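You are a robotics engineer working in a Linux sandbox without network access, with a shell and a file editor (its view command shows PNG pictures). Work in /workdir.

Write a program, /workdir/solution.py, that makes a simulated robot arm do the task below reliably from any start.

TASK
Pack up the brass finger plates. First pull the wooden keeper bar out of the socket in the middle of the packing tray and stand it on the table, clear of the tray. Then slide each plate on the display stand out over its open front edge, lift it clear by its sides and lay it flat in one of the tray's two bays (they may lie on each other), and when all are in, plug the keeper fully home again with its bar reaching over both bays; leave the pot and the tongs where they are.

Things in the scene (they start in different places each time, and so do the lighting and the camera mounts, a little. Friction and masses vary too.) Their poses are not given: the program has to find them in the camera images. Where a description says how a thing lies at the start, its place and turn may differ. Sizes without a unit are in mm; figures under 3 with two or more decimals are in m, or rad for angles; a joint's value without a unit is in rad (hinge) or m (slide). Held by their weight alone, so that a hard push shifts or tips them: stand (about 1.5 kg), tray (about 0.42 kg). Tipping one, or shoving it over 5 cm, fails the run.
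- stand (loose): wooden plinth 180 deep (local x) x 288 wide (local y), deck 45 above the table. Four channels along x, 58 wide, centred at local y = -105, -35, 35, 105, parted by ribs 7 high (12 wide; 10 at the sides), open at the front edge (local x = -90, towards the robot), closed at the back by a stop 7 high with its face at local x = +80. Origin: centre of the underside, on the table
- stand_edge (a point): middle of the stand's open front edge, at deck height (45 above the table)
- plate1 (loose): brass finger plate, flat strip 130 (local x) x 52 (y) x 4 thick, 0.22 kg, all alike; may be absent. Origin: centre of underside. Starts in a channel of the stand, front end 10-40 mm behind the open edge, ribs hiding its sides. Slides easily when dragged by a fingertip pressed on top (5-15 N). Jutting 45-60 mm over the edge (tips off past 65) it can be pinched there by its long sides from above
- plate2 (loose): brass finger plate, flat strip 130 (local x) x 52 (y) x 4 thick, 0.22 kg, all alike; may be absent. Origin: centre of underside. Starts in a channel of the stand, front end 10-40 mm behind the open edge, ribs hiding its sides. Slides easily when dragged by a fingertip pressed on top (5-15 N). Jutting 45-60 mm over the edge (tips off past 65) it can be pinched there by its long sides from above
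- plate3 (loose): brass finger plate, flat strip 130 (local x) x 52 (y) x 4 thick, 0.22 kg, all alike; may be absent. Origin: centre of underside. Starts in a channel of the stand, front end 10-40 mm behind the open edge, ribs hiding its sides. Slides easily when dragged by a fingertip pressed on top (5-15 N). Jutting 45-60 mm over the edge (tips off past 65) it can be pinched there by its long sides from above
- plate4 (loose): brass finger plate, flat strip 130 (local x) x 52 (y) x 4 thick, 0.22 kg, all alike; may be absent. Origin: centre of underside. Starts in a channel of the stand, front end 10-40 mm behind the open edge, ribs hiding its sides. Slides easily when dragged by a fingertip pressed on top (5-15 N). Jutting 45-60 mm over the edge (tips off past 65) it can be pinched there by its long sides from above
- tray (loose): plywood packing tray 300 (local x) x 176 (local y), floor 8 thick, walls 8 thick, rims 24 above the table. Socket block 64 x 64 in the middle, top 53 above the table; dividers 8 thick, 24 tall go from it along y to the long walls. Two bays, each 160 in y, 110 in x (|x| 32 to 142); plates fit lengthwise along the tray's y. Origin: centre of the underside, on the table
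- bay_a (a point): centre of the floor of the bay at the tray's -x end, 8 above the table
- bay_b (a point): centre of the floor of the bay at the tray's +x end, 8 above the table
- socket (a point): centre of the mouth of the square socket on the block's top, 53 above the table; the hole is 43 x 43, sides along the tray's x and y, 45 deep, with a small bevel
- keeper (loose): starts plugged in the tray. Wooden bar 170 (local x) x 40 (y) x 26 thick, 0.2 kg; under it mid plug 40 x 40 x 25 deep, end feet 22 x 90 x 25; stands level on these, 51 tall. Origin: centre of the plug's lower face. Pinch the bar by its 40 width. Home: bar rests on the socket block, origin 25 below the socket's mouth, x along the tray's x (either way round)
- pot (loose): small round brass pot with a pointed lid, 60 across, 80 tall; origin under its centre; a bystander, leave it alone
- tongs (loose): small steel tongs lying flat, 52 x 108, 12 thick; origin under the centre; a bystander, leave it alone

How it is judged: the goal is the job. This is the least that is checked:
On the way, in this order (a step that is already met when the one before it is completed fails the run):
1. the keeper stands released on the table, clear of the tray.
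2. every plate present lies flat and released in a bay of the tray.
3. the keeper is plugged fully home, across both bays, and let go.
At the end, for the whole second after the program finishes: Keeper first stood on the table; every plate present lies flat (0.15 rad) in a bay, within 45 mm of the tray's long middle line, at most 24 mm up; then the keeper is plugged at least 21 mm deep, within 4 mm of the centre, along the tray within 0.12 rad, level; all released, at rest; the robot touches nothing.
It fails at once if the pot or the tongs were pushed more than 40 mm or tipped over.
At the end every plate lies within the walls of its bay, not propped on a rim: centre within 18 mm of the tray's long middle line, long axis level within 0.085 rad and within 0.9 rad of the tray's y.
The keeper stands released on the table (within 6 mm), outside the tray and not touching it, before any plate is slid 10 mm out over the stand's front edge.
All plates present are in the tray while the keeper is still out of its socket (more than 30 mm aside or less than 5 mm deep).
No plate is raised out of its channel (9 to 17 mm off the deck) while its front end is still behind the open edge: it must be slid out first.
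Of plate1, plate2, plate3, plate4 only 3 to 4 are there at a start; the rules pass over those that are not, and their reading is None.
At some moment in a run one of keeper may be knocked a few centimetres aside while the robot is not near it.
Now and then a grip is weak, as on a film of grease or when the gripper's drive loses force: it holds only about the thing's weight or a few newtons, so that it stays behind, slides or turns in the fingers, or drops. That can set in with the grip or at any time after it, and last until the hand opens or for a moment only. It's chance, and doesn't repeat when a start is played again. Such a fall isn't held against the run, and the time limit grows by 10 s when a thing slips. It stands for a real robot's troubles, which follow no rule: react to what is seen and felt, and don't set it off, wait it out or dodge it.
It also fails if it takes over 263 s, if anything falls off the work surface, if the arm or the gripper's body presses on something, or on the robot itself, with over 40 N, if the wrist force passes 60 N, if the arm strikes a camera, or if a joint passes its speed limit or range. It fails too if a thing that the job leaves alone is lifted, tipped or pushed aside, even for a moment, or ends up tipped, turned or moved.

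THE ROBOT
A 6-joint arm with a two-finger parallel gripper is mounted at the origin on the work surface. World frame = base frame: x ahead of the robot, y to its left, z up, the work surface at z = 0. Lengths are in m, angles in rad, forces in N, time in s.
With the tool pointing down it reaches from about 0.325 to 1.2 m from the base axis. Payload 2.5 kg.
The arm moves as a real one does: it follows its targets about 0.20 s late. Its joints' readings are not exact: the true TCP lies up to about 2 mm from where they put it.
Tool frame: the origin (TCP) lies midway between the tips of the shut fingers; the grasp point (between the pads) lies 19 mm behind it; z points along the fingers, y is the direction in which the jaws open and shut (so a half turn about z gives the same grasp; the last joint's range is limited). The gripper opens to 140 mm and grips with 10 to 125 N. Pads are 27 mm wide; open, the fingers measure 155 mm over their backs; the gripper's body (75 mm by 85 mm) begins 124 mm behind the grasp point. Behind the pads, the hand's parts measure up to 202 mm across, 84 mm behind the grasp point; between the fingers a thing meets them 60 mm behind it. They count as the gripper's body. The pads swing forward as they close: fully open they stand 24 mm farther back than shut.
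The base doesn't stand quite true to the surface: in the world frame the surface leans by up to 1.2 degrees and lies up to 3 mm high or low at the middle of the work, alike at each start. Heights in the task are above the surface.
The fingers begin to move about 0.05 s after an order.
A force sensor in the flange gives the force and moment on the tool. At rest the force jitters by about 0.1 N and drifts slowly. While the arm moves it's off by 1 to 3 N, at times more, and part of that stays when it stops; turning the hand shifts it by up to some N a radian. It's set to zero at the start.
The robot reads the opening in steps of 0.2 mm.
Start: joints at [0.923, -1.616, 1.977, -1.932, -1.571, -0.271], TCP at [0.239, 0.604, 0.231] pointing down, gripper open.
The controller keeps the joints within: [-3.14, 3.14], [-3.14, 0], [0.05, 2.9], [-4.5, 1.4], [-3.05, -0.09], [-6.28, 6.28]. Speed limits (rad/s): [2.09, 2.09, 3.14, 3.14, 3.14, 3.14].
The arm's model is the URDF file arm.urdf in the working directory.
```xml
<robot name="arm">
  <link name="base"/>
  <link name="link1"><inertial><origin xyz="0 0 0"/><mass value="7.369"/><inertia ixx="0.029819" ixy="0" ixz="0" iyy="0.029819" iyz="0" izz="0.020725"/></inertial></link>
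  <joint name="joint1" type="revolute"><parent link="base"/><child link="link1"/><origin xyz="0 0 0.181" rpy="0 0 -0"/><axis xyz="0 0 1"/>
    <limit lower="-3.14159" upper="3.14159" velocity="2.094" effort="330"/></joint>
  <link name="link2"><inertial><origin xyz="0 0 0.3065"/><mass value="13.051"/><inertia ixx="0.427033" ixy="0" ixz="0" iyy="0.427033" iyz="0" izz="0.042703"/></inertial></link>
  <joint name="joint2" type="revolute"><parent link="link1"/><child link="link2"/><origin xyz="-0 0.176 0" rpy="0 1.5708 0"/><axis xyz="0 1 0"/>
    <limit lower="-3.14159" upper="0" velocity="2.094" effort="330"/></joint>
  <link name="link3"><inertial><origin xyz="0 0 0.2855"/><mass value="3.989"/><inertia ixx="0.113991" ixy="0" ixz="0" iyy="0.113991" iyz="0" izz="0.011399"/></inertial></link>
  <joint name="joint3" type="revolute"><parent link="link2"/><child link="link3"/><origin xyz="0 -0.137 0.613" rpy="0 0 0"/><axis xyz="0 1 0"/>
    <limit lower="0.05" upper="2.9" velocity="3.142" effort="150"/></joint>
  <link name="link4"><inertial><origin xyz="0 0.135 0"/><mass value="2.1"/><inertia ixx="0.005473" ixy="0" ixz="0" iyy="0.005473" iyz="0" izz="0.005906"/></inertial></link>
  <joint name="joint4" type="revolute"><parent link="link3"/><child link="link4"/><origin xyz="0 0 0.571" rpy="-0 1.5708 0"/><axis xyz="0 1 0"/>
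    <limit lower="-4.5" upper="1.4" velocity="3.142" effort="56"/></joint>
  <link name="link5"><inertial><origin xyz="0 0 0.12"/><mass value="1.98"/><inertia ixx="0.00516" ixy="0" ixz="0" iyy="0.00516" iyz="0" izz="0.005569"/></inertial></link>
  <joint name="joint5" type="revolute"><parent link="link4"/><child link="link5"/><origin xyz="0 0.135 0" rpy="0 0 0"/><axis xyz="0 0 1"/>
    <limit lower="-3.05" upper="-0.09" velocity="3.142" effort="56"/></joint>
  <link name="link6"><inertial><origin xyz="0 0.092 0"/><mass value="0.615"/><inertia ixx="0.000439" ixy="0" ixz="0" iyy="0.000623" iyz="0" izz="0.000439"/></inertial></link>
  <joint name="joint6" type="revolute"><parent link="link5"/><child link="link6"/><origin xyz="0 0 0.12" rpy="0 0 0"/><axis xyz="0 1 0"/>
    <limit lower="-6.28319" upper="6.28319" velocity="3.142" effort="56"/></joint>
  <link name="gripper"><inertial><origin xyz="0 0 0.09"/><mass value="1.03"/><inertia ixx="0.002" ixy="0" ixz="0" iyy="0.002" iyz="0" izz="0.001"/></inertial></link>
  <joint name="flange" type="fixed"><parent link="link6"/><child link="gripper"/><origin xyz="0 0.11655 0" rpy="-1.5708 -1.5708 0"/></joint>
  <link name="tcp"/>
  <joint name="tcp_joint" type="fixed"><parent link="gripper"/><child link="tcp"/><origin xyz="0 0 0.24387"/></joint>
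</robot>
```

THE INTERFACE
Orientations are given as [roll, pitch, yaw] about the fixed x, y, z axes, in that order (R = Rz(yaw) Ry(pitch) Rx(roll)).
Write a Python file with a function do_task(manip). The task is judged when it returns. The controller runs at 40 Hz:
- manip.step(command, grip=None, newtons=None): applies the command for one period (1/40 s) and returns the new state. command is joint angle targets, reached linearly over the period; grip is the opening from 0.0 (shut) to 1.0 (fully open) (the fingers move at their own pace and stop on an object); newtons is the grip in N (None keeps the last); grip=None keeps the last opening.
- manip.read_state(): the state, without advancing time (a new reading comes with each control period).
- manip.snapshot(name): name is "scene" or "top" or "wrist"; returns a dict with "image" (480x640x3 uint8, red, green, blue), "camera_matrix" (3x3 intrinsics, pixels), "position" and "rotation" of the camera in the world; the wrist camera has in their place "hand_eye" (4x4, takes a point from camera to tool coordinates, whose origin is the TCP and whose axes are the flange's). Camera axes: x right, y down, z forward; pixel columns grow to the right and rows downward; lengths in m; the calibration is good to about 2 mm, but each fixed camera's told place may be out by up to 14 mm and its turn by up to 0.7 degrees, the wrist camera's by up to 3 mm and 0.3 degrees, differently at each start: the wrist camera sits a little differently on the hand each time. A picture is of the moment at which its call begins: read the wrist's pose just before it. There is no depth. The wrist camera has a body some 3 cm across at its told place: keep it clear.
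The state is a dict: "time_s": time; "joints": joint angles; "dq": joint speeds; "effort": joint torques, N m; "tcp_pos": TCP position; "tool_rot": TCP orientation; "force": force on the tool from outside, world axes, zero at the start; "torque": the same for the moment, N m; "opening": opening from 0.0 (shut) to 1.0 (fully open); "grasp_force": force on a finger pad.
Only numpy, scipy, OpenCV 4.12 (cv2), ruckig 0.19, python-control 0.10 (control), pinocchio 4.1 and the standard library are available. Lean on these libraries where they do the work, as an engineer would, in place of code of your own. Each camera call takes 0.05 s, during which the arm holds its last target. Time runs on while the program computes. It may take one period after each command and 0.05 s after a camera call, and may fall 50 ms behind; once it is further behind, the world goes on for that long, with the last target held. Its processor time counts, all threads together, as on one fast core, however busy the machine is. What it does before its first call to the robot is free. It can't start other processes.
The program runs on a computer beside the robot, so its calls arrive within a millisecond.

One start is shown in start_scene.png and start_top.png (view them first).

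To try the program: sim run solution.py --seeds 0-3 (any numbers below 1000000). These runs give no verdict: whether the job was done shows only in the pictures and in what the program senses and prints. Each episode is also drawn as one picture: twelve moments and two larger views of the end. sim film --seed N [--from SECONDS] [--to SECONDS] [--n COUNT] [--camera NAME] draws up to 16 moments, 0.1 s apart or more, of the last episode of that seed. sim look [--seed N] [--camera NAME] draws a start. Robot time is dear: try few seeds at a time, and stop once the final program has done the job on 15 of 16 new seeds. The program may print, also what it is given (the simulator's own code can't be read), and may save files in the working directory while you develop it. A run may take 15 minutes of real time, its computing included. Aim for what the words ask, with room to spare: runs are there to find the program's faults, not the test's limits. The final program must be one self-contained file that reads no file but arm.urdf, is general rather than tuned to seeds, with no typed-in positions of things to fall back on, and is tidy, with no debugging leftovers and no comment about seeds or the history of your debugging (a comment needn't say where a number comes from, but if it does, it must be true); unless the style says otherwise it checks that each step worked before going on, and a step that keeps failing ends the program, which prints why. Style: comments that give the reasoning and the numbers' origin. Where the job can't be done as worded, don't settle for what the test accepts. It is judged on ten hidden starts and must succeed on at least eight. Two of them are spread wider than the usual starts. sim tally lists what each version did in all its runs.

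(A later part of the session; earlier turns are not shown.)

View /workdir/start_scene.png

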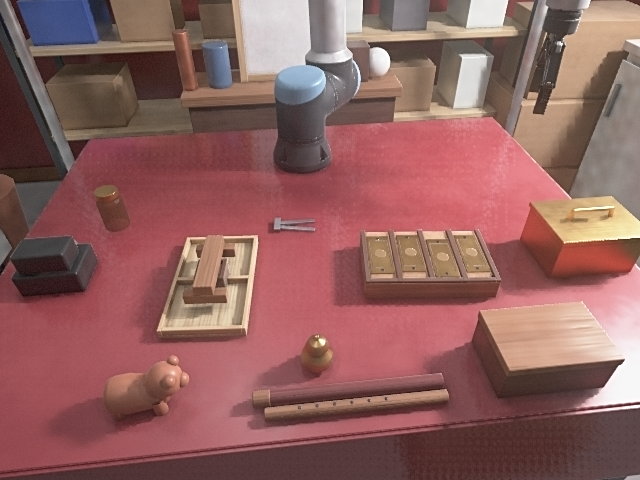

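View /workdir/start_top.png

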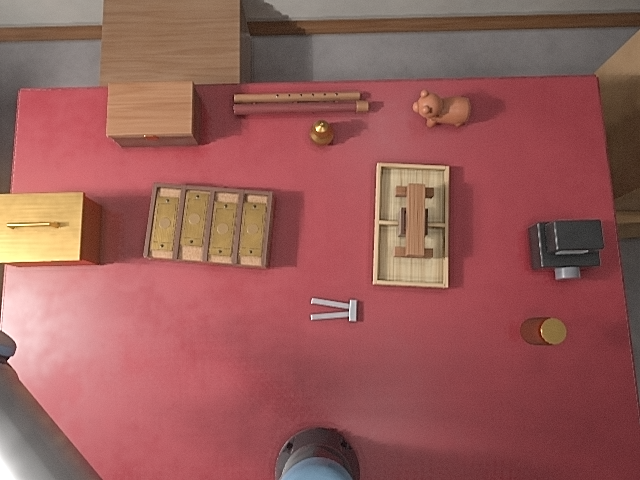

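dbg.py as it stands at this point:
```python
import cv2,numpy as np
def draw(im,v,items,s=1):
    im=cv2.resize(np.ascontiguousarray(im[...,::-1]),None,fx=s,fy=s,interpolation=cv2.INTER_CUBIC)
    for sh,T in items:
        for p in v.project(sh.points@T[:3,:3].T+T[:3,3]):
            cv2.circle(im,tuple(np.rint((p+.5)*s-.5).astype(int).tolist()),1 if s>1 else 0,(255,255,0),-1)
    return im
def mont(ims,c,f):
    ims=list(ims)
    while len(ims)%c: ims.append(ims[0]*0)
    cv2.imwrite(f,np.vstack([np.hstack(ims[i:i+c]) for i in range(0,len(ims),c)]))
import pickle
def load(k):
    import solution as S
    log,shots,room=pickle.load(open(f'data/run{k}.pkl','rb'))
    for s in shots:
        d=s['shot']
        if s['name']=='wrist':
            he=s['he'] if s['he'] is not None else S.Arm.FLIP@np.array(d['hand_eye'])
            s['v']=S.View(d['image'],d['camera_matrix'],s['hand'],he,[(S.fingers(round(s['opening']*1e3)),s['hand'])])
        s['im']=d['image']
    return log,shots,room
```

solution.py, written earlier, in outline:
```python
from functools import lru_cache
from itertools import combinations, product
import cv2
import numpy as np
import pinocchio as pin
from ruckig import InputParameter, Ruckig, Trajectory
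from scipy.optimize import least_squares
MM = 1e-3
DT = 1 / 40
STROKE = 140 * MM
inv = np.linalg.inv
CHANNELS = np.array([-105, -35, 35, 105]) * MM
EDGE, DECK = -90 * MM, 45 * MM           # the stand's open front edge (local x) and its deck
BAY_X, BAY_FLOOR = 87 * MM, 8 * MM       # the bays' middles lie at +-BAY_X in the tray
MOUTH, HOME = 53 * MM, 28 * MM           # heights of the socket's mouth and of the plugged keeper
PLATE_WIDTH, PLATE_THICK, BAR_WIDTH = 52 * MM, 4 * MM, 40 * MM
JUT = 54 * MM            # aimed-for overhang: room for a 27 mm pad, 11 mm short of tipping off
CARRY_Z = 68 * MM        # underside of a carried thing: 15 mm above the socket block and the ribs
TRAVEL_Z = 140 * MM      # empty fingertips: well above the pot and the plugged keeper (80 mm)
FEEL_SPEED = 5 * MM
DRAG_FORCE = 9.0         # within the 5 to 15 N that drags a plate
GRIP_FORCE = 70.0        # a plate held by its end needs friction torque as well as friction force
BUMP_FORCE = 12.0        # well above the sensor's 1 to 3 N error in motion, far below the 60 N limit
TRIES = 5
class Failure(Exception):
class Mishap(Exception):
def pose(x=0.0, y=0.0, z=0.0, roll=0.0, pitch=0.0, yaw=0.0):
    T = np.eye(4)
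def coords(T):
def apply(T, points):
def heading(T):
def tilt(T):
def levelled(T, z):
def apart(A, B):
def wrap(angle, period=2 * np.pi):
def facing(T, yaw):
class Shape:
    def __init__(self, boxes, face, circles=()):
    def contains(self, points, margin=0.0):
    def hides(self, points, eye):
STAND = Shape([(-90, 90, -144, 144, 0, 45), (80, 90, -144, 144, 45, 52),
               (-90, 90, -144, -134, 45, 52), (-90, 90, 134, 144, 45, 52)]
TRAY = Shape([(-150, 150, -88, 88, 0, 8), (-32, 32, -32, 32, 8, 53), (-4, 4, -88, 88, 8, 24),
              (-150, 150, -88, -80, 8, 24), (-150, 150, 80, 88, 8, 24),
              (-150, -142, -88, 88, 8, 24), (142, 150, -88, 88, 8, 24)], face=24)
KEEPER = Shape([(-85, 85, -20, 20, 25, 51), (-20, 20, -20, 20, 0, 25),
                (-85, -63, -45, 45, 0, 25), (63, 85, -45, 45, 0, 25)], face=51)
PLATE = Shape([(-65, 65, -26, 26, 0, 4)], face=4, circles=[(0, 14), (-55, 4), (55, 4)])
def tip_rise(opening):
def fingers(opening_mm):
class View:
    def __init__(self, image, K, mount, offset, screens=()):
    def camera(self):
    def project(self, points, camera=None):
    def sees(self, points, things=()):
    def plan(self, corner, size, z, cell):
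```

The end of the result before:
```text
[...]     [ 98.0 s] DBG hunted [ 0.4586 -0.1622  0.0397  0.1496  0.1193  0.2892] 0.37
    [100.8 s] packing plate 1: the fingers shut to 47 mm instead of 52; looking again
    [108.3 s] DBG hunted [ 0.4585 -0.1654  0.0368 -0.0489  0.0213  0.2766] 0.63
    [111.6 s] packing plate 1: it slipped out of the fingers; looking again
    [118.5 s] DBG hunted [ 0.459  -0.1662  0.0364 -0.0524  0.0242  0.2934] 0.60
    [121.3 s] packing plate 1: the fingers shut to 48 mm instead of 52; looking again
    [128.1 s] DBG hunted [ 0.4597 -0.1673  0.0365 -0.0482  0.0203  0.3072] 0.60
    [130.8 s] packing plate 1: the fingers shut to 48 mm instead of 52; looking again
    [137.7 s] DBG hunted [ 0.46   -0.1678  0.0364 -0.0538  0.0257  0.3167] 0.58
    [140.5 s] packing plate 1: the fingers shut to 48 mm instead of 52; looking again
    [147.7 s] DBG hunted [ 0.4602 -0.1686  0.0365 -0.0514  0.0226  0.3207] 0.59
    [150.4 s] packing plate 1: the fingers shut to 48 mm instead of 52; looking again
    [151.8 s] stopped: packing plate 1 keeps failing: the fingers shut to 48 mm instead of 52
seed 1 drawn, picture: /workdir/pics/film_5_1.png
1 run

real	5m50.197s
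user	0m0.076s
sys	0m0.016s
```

```bash
cd /workdir; cat > show.py <<'E'
import sys
from solution import *
from dbg import *
log,sh,_=load(int(sys.argv[1]));a,b=float(sys.argv[2]),float(sys.argv[3]);ims=[]
for s in sh:
    if s['name']=='wrist' and a<=s['t']<=b:
        im=draw(s['im'],s['v'],[(STAND,s['stand']),(TRAY,s['tray'])] if len(sys.argv)>4 else [])
        cv2.putText(im,f"{s['t']:.1f} {s['by']}",(5,20),0,.6,(255,255,255),2);ims.append(im)
mont(ims[:12],3,'m1.png')
E
python3 show.py 1 38 72 o; python3 - <<'E'
import sys; sys.path.insert(0,'/workdir')
from dbg import *
np.set_printoptions(precision=4,suppress=True,linewidth=200)
log,sh,_=load(1)
for r in log[(log[:,0]>57)&(log[:,0]<67.5)][::5]: print(r[[0,1,2,3,10,11,12,16,17]])
for r in log[(log[:,0]>42)&(log[:,0]<44.5)][::3]: print(r[[0,1,2,3,10,11,12,16,17]])
print(sh[1]['shot']['hand_eye']);print(sh[-1]['he'])
E
sim film --seed 1 --from 58 --to 68 --n 12 --camera scene
```

View /workdir/m1.png

```text
[57.0083  0.5516 -0.146   0.0563 -4.197  -0.5679  1.1449  0.      0.    ]
[57.1333  0.5516 -0.146   0.0515 -3.621  -0.8495 -0.088   0.      0.    ]
[57.2583  0.5516 -0.146   0.0515 -3.5224 -0.0941 -1.0229  0.      0.    ]
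[57.3833  0.5516 -0.146   0.0515 -3.5752 -0.388   0.8248  0.      0.    ]
[57.5083  0.5516 -0.146   0.0515 -3.7609 -0.1723  0.7118  0.      0.    ]
[57.6333  0.5516 -0.146   0.0515 -3.9009 -0.0602  0.7404  0.      0.    ]
[57.7583  0.5516 -0.146   0.0515 -3.5961 -0.0515  0.889   0.      0.    ]
[57.8833  0.5516 -0.146   0.0515 -3.4968 -0.0949  1.2028  0.      0.    ]
[58.0083  0.5516 -0.146   0.051  -3.6482  0.0013  0.7981  0.      0.    ]
[58.1333  0.5516 -0.146   0.0504 -3.611  -0.188   0.9203  0.      0.    ]
[58.2583  0.5516 -0.146   0.0498 -3.9458  0.0231  0.5778  0.      0.    ]
[58.3833  0.5516 -0.146   0.0491 -3.439  -0.0565  0.6383  0.      0.    ]
[58.5083  0.5516 -0.146   0.0485 -4.3045 -0.304   0.3661  0.      0.    ]
[58.6333  0.5516 -0.146   0.0479 -6.667   0.4591  7.4903  0.      3.3945]
[58.7583  0.5516 -0.146   0.0489 -5.2438  0.3246  5.5965  0.      2.6561]
[58.8833  0.5516 -0.146   0.0489 -3.3986 -0.8748  0.7534 -0.      0.2636]
[59.0083  0.5516 -0.146   0.0489 -3.2856 -0.5474 -0.015  -0.      0.1032]
[59.1333  0.5516 -0.146   0.0488 -3.6157 -0.4887  1.1915 -0.      0.5222]
[59.2583  0.5516 -0.146   0.0487 -5.3391 -0.2986  3.5672 -0.      1.7103]
[59.3833  0.5516 -0.146   0.0486 -6.0778  0.3983  5.3658  0.      2.5749]
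[59.5083  0.5516 -0.146   0.0486 -5.9769  0.6866  6.7418  0.      3.1448]
[59.6333  0.5516 -0.146   0.0486 -6.0707  0.9436  7.1734  0.      3.5591]
[59.7583  0.5516 -0.146   0.0485 -6.8071  0.8177  7.7747  0.      4.042 ]
[59.8833  0.5511 -0.1461  0.0485 -6.3794  0.9025  8.2744  0.      4.1919]
[60.0083  0.5471 -0.1471  0.0485 -2.3524  0.1552  2.8014 -0.      1.4807]
[60.1333  0.5428 -0.1481  0.0484 -2.1412 -0.131   3.6573 -0.      1.7402]
[60.2583  0.5386 -0.1492  0.0484 -1.4544  0.397   4.5574 -0.      1.9975]
[60.3833  0.5343 -0.1502  0.0483 -1.2686 -0.0361  4.4422 -0.      2.3103]
[60.5083  0.53   -0.1512  0.0483 -1.4072 -0.3872  4.9792 -0.      2.5756]
[60.6333  0.5258 -0.1523  0.0482 -0.9798  0.266   5.9154 -0.      2.8305]
[60.7583  0.5215 -0.1533  0.0482 -1.0363  0.4405  6.1209  0.      3.0594]
[60.8833  0.5173 -0.1544  0.0481 -1.1468  0.2411  6.7236  0.      3.2619]
[61.0083  0.513  -0.1554  0.0481 -0.3836  0.2374  7.2382  0.      3.4782]
[61.1333  0.5088 -0.1564  0.0481 -0.901   0.4399  7.8529 -0.      3.6971]
[61.2583  0.5045 -0.1575  0.0481 -0.4368  0.4151  7.8634 -0.      3.8381]
[61.3833  0.5003 -0.1585  0.048  -0.5034  0.5478  7.6847 -0.      3.9833]
[61.5083  0.496  -0.1595  0.048   0.1047 -0.0979  8.7541 -0.      4.1223]
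[61.6333  0.4918 -0.1606  0.048   0.1137  2.198   9.23   -0.      4.4866]
[61.7583  0.4875 -0.1616  0.048   0.4562  2.3234  9.413  -0.      4.6111]
[61.8833  0.4833 -0.1626  0.048   0.5805  2.7568 10.3435 -0.      4.683 ]
[62.0083  0.479  -0.1637  0.048   0.9518  2.1395  9.933  -0.      4.7308]
[62.1333  0.4763 -0.1643  0.048   0.9205  2.4792  9.9063 -0.      4.8399]
[62.2583  0.4763 -0.1643  0.048   0.5401  2.5259 10.4314 -0.      4.9277]
[62.3833  0.4763 -0.1643  0.048   0.5758  2.3767  9.9434 -0.      4.8932]
[62.5083  0.4763 -0.1643  0.048   0.9731  2.7032  9.8107 -0.      4.9334]
[62.6333  0.4763 -0.1643  0.049  -1.381  -0.3336  3.415  -0.      1.7454]
[62.7583  0.4763 -0.1643  0.049  -2.6097 -1.2119  0.6511 -0.      0.4115]
[62.8833  0.4763 -0.1643  0.0535 -3.2572 -0.9288 -0.6972 -0.      0.    ]
[63.0083  0.4763 -0.1643  0.0719 -3.5247 -0.7397 -1.1942 -0.      0.    ]
[63.1333  0.4763 -0.1643  0.0976 -3.0038 -0.7404 -1.1914 -0.      0.    ]
[63.2583  0.4763 -0.1643  0.1157 -3.3978 -1.2369  0.7238 -0.      0.    ]
[63.3833  0.4763 -0.1643  0.12   -3.8902 -0.8498  1.0175 -0.      0.    ]
[63.5083  0.475  -0.1647  0.12   -3.4827 -1.0362  0.4437  0.0703  0.    ]
[63.6333  0.4631 -0.1678  0.12   -2.6769 -0.2254  0.7534  0.2934  0.    ]
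[63.7583  0.4432 -0.173   0.12   -2.7263 -0.0694  0.8948  0.5166  0.    ]
[63.8833  0.4298 -0.1765  0.12   -3.5836 -0.4414  0.4218  0.7398  0.    ]
[64.0083  0.4279 -0.1771  0.12   -3.583  -0.8594  0.1921  0.9629  0.    ]
[64.1333  0.4279 -0.1771  0.12   -3.6693 -0.3459  0.8426  0.9998  0.    ]
[64.2583  0.4279 -0.1771  0.12   -3.9111 -1.0782  0.2777  0.9998  0.    ]
[64.6083  0.4279 -0.1771  0.12   -3.3538 -0.9857  1.1322  0.9998  0.    ]
[64.7333  0.4277 -0.1769  0.1155 -3.3056 -0.7409  0.7403  0.8399  0.    ]
[64.8583  0.4268 -0.1764  0.0989 -3.8441  0.0099  1.9403  0.6168  0.    ]
[64.9833  0.4259 -0.1758  0.0811 -3.2817 -0.2348  1.4376  0.5148  0.    ]
[65.1083  0.4256 -0.1756  0.075  -4.064  -0.2716 -0.4053  0.5148  0.    ]
[65.2333  0.4256 -0.1756  0.0749 -3.6898 -0.779  -0.2768  0.5148  0.    ]
[65.3583  0.4256 -0.1756  0.0749 -3.2841 -0.6981  0.2919  0.5148  0.    ]
[65.4833  0.4256 -0.1756  0.0736 -4.1487 -0.3938  0.4514  0.5148  0.    ]
[65.6083  0.4256 -0.1756  0.0676 -3.7746 -0.3854  1.0926  0.5148  0.    ]
[65.7333  0.4256 -0.1756  0.0613 -3.7983 -0.1992  1.1572  0.5148  0.    ]
[65.8583  0.4256 -0.1756  0.0551 -4.2064 -0.6389  0.7761  0.5148  0.    ]
[65.9833  0.4256 -0.1756  0.0488 -3.6012 -1.0445  0.3567  0.5148  0.    ]
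[66.1083  0.4256 -0.1756  0.0426 -4.044  -0.9821  0.6789  0.5148  0.    ]
[66.2333  0.4256 -0.1756  0.0399 -4.5989 -0.7172  0.3603  0.5148  0.2041]
[66.3583  0.4256 -0.1756  0.0399 -4.5353 -1.1863  1.0948  0.5148  0.3989]
[66.4833  0.4256 -0.1756  0.0399 -5.2131 -0.9059  0.6164  0.5148  0.4957]
[66.6083  0.4256 -0.1756  0.0399 -5.2666 -0.5496  1.495   0.5148  0.7168]
[ 66.7333   0.4256  -0.1756   0.0399 -11.1396   5.6745  18.7898   0.3391  70.1878]
[ 66.8583   0.4256  -0.1756   0.0399 -10.8682   5.4904  14.7843   0.3391  69.858 ]
[ 66.9833   0.4256  -0.1756   0.0399 -11.2395   5.4839  14.9622   0.3391  69.8675]
[ 67.1083   0.4256  -0.1756   0.0399 -11.0608   5.6351  14.6532   0.3391  69.8713]
[67.2333  0.4256 -0.1756  0.0399 -4.4323  0.1007  0.5915  0.4252  0.377 ]
[67.3583  0.4256 -0.1756  0.0399 -4.8623 -0.1473  0.5706  0.4252  0.3893]
[67.4833  0.4256 -0.1756  0.044  -4.4968 -0.4055 -0.0329  0.4252  0.2339]
[42.0083  0.5555  0.2667  0.0872 -4.6232  0.2546  0.8282  0.4287  0.    ]
[42.0833  0.5555  0.2667  0.0835 -4.8074 -0.3671  0.9163  0.4287  0.    ]
[42.1583  0.5555  0.2667  0.0797 -4.9381 -0.5964  0.7993  0.4287  0.    ]
[42.2333  0.5555  0.2667  0.076  -4.8538 -0.5513  0.7214  0.4287  0.    ]
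[42.3083  0.5555  0.2667  0.0722 -3.6288 -0.2544  1.0485  0.4287  0.    ]
[42.3833  0.5555  0.2667  0.0685 -4.538   0.3333  0.7197  0.4287  0.    ]
[42.4583  0.5555  0.2667  0.0647 -4.5304 -0.1293  0.4812  0.4287  0.    ]
[42.5333  0.5555  0.2667  0.061  -4.392   0.2827  0.2431  0.4287  0.    ]
[42.6083  0.5555  0.2667  0.0578 -4.9515 -0.1275  0.6814  0.4287  0.    ]
[42.6833  0.5555  0.2667  0.057  -4.5691 -0.1463  0.1477  0.4287  0.    ]
[42.7583  0.5555  0.2667  0.057  -4.7735 -0.6859  0.1781  0.4287  0.    ]
[42.8333  0.5555  0.2667  0.057  -5.1294 -0.2772 -0.0434  0.4287  0.    ]
[42.9083  0.5555  0.2667  0.057  -4.875  -0.196   0.1311  0.4287  0.    ]
[42.9833  0.5555  0.2667  0.057  -4.8104  0.1237  0.2318  0.4287  0.    ]
[43.0583  0.5555  0.2667  0.057  -5.1193 -0.1775  0.4011  0.4287  0.    ]
[43.1333  0.5555  0.2667  0.057  -4.9398 -0.2713  0.3432  0.3128  0.    ]
[43.2083  0.5555  0.2667  0.057  -4.8907  0.5636  8.0806  0.2653 68.39  ]
[43.2833  0.5555  0.2667  0.057  -5.8494  0.5516  8.3893  0.2653 68.4021]
[43.3583  0.5555  0.2667  0.057  -5.7024  0.516   8.1675  0.2653 68.4182]
[43.4333  0.5555  0.2667  0.057  -5.9092  0.2951  8.6267  0.2653 68.4245]
[43.5083  0.5555  0.2667  0.057  -5.8819  0.5749  8.8453  0.2653 68.4283]
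[43.5833  0.5555  0.2667  0.0576 -5.4836  0.1724  7.9843  0.2653 68.4303]
[43.6583  0.5555  0.2667  0.0612 -3.8253  0.3309  1.1231  0.2653 67.977 ]
[43.7333  0.5555  0.2667  0.067  -4.8148  0.0093 -2.361   0.2653 67.871 ]
[43.8083  0.5555  0.2667  0.073  -3.7887 -0.4641 -1.8439  0.2653 67.8762]
[43.8833  0.5555  0.2667  0.079  -4.7625 -0.4304 -1.8905  0.2653 67.9244]
[43.9583  0.5555  0.2667  0.085  -4.637   0.2579 -1.4242  0.2653 67.9406]
[44.0333  0.5555  0.2667  0.091  -5.0267  0.0416 -2.0157  0.2653 67.9358]
[44.1083  0.5555  0.2667  0.0965 -4.6768 -0.078  -1.3232  0.2653 67.9355]
[44.1833  0.5555  0.2667  0.0989 -4.7261  0.1142 -1.2093  0.2653 67.936 ]
[44.2583  0.5555  0.2667  0.0991 -4.697  -0.0222 -1.5549  0.2653 67.9353]
[44.3333  0.5555  0.2667  0.0991 -4.6459  0.1204 -1.4704  0.2653 67.9352]
[44.4083  0.5555  0.2667  0.0991 -5.0094 -0.196  -1.6674  0.2653 67.9355]
[[ 0.0004 -0.9772 -0.2125  0.0707]
 [ 1.      0.0007 -0.0012  0.0039]
 [ 0.0013 -0.2125  0.9772 -0.2242]
 [ 0.      0.      0.      1.    ]]
[[ 0.0468 -0.976  -0.2125  0.0727]
 [-0.9989 -0.0454 -0.0115 -0.0027]
 [ 0.0015  0.2128 -0.9771  0.2233]
 [ 0.      0.      0.      1.    ]]
picture: /workdir/pics/part_0_1.png
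```

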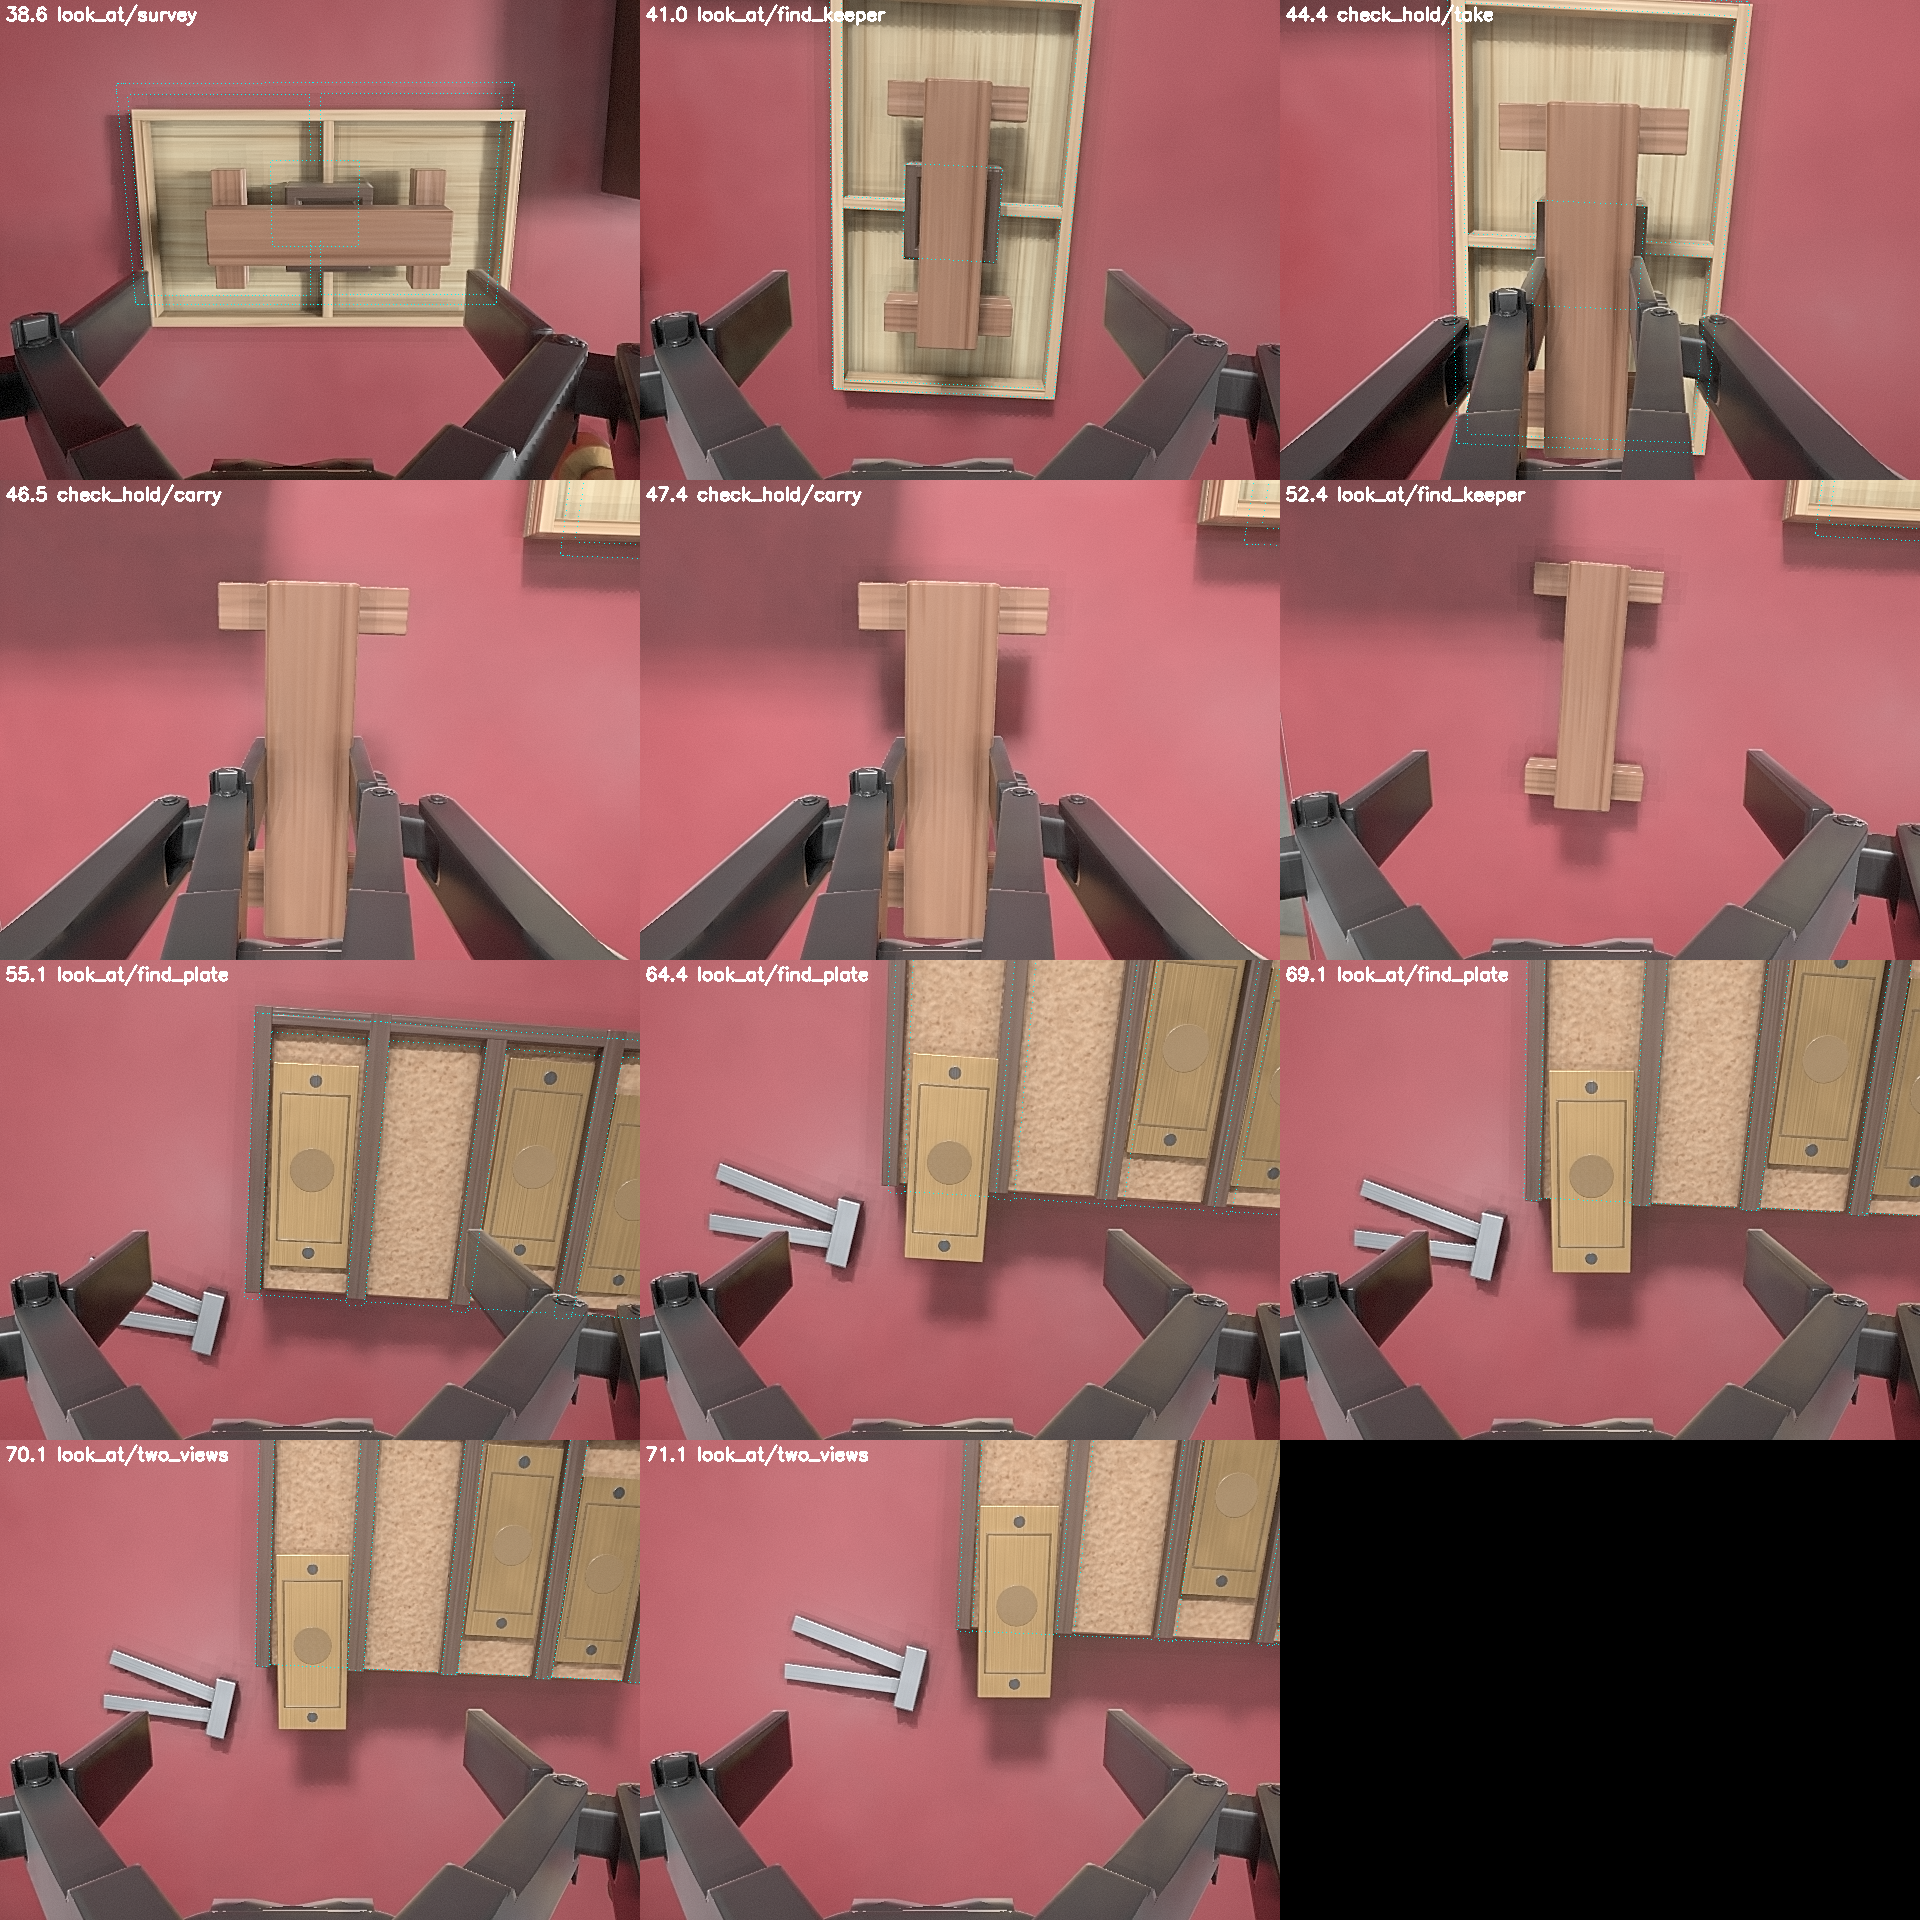

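```bash
cd /workdir; cat > t4.py <<'E'
from solution import *
from dbg import *
np.set_printoptions(precision=4,suppress=True,linewidth=170)
j=Job.__new__(Job)
def run(name,sight,extra):
    shapes=[STAND,TRAY];places={s:T for v,s,T in sight};told=sight[0][0].offset
    pairs=[v.match(s,refine([v],s,T,FREE)[0],2) for v,s,T in sight]
    for axes,ex in (([0,1,2,3,4],[]),([0,1,2,3,4],[0]),([0,1,2,3,4],[0,1]),(FREE,[0,1,2,3])):
        n=len(axes)
        def mis(p):
            e=np.zeros(4);e[ex]=p[n+6:];off=nudge(told,axes,p[:n]);o=[]
            for (v,s,_),(pts,nm,px,_) in zip(sight,pairs):
                i=shapes.index(s);c=apply(inv(v.mount@off)@nudge(places[s],LEVEL,p[n+3*i:n+3*i+3]),pts);u=c[:,:2]/c[:,2:]
                u=u*(1+e[0]+e[1]*(u*u).sum(1,keepdims=True))*v.K[0,0]+v.K[:2,2]+e[2:]
                o.append(((u-px)*nm).sum(1))
            return np.concatenate(o)
        f=least_squares(mis,np.zeros(n+6+len(ex)),loss='soft_l1',f_scale=.5,x_scale='jac')
        print(name,f.x[:n],f.x[n+6:],np.median(abs(f.fun)).round(3),round(f.cost,1))
        if not ex:
            off=nudge(told,axes,f.x[:n])
            for v,s,T in sight+extra:
                o=v.offset;v.offset=off;T2,q=refine([v],s,T,FREE);v.offset=o;print('     ',coords(T2),round(q,2))
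log,sh,_=load(1)
for s in sh[1:]:s['v'].offset=sh[1]['v'].offset
S=[(s['v'],S,j.relocate(s['v'],S,s[k])) for s,S,k in zip(sh[1:5],(STAND,TRAY,TRAY,TRAY),('stand','tray','tray','tray'))]
ex=[(s['v'],STAND,j.relocate(s['v'],STAND,S[0][2])) for s in sh if 55<s['t']<72]
run('s1',S,ex); run('s1+',S+ex,[])
log,sh=pickle.load(open('data/p1.pkl','rb'));W=pose(0,0,-0.0059-.4*.0133+.4*.0061,0.0061,-0.0133,0);S=[]
for i in range(2,12):
    n,s,d=sh[i];h=inv(W)@pose(*s['tcp_pos'],*s['tool_rot'])@Arm.FLIP
    v=View(d['image'],d['camera_matrix'],h,Arm.FLIP@np.array(d['hand_eye']),[(fingers(140),h)])
    sp,T=(STAND,pose(.57,.24,yaw=-.15)) if i<7 else (TRAY,pose(.567,-.244,yaw=.2))
    S.append((v,sp,j.relocate(v,sp,T)))
run('s0',S,[])
E
python3 t4.py
```

```text
s1 [ 0.0012 -0.0017  0.0005  0.0003  0.0029] [] 0.224 182.1
      [ 0.5474 -0.2557 -0.0008 -0.0034 -0.0032  0.1903] 0.88
      [ 0.5562  0.2671  0.0003 -0.002   0.0008 -0.0329] 0.95
      [ 0.5562  0.2671 -0.0002 -0.0012  0.0041 -0.0325] 0.92
      [ 0.5563  0.2671  0.0004 -0.0001  0.0017 -0.0334] 0.95
      [ 0.5472 -0.2552 -0.0041  0.0008  0.0266  0.1933] 0.66
      [ 0.5582 -0.253   0.0003 -0.0078 -0.0023  0.1894] 0.75
      [ 0.5725 -0.2499  0.      0.007   0.0047  0.1949] 0.74
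      [ 0.5276 -0.2588  0.0002  0.0062  0.0017  0.1936] 0.57
      [ 0.5497 -0.2533  0.0011  0.013  -0.007   0.194 ] 0.93
s1 [ 0.0012 -0.0019 -0.0028 -0.0003  0.0028] [0.0088] 0.228 178.4
s1 [ 0.0013 -0.0017 -0.0025  0.0004  0.0027] [0.0077 0.0036] 0.223 178.0
s1 [ 0.0026 -0.0025 -0.0022  0.0039 -0.0018  0.0237] [ 0.007   0.0068  0.4086 -2.9088] 0.21 172.3
s1+ [0.002  0.0018 0.0007 0.0092 0.001 ] [] 0.39 2559.2
      [ 0.5477 -0.2557 -0.0007 -0.002  -0.0124  0.1898] 0.88
      [ 0.5562  0.2668  0.0006 -0.011  -0.0011 -0.0332] 0.95
      [ 0.5558  0.267  -0.      0.0007 -0.0047 -0.0329] 0.92
      [ 0.5563  0.2671  0.0003  0.009   0.0032 -0.0337] 0.95
      [ 0.5464 -0.2554 -0.0049  0.0053  0.0345  0.1946] 0.72
      [ 0.5594 -0.2513 -0.0045  0.0218 -0.004   0.1908] 0.67
      [ 0.5702 -0.2498 -0.006   0.0061  0.0186  0.1964] 0.61
      [ 0.527  -0.2587 -0.0024  0.0062  0.0439  0.1987] 0.51
      [ 0.5484 -0.2544 -0.0065  0.0036 -0.0047  0.194 ] 0.8
s1+ [0.002  0.0019 0.001  0.0093 0.001 ] [-0.0008] 0.392 2559.1
s1+ [0.0021 0.0017 0.0015 0.0088 0.0007] [-0.0018 -0.0036] 0.403 2557.0
s1+ [ 0.0016 -0.0017  0.0014  0.0055  0.0009  0.0112] [-0.0011 -0.0025 -0.0412 -2.6235] 0.287 2367.1
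s0 [-0.0025 -0.0037  0.0004 -0.0031  0.006 ] [] 0.327 751.1
      [ 0.5708  0.2414 -0.0003 -0.0041  0.0057 -0.1538] 0.93
      [ 0.5711  0.2415 -0.0001 -0.0027  0.0038 -0.1543] 0.95
      [ 0.571   0.2413 -0.0005 -0.0067 -0.0016 -0.1527] 0.94
      [ 0.571   0.2414 -0.0004  0.0018  0.0058 -0.1538] 0.94
      [ 0.5734  0.2402  0.0036 -0.0052 -0.0276 -0.1537] 0.87
      [ 0.5674 -0.2436  0.0001  0.0048  0.0055  0.2009] 0.94
      [ 0.5678 -0.2436  0.0001  0.0039  0.0056  0.2009] 0.93
      [ 0.5674 -0.2435  0.0001 -0.0002  0.0025  0.2014] 0.96
      [ 0.5672 -0.2436  0.0001  0.004  -0.0034  0.2013] 0.94
      [ 0.5682 -0.2443  0.0004 -0.0006  0.0016  0.2013] 0.96
s0 [-0.0025 -0.0037 -0.001  -0.0032  0.0059] [0.0037] 0.327 747.0
s0 [-0.0025 -0.0037 -0.0008 -0.0033  0.006 ] [ 0.0036 -0.0017] 0.326 746.6
s0 [-0.0015 -0.0024 -0.0005  0.0014  0.0038  0.0129] [ 0.002   0.0026  0.3234 -0.8754] 0.207 464.7
```

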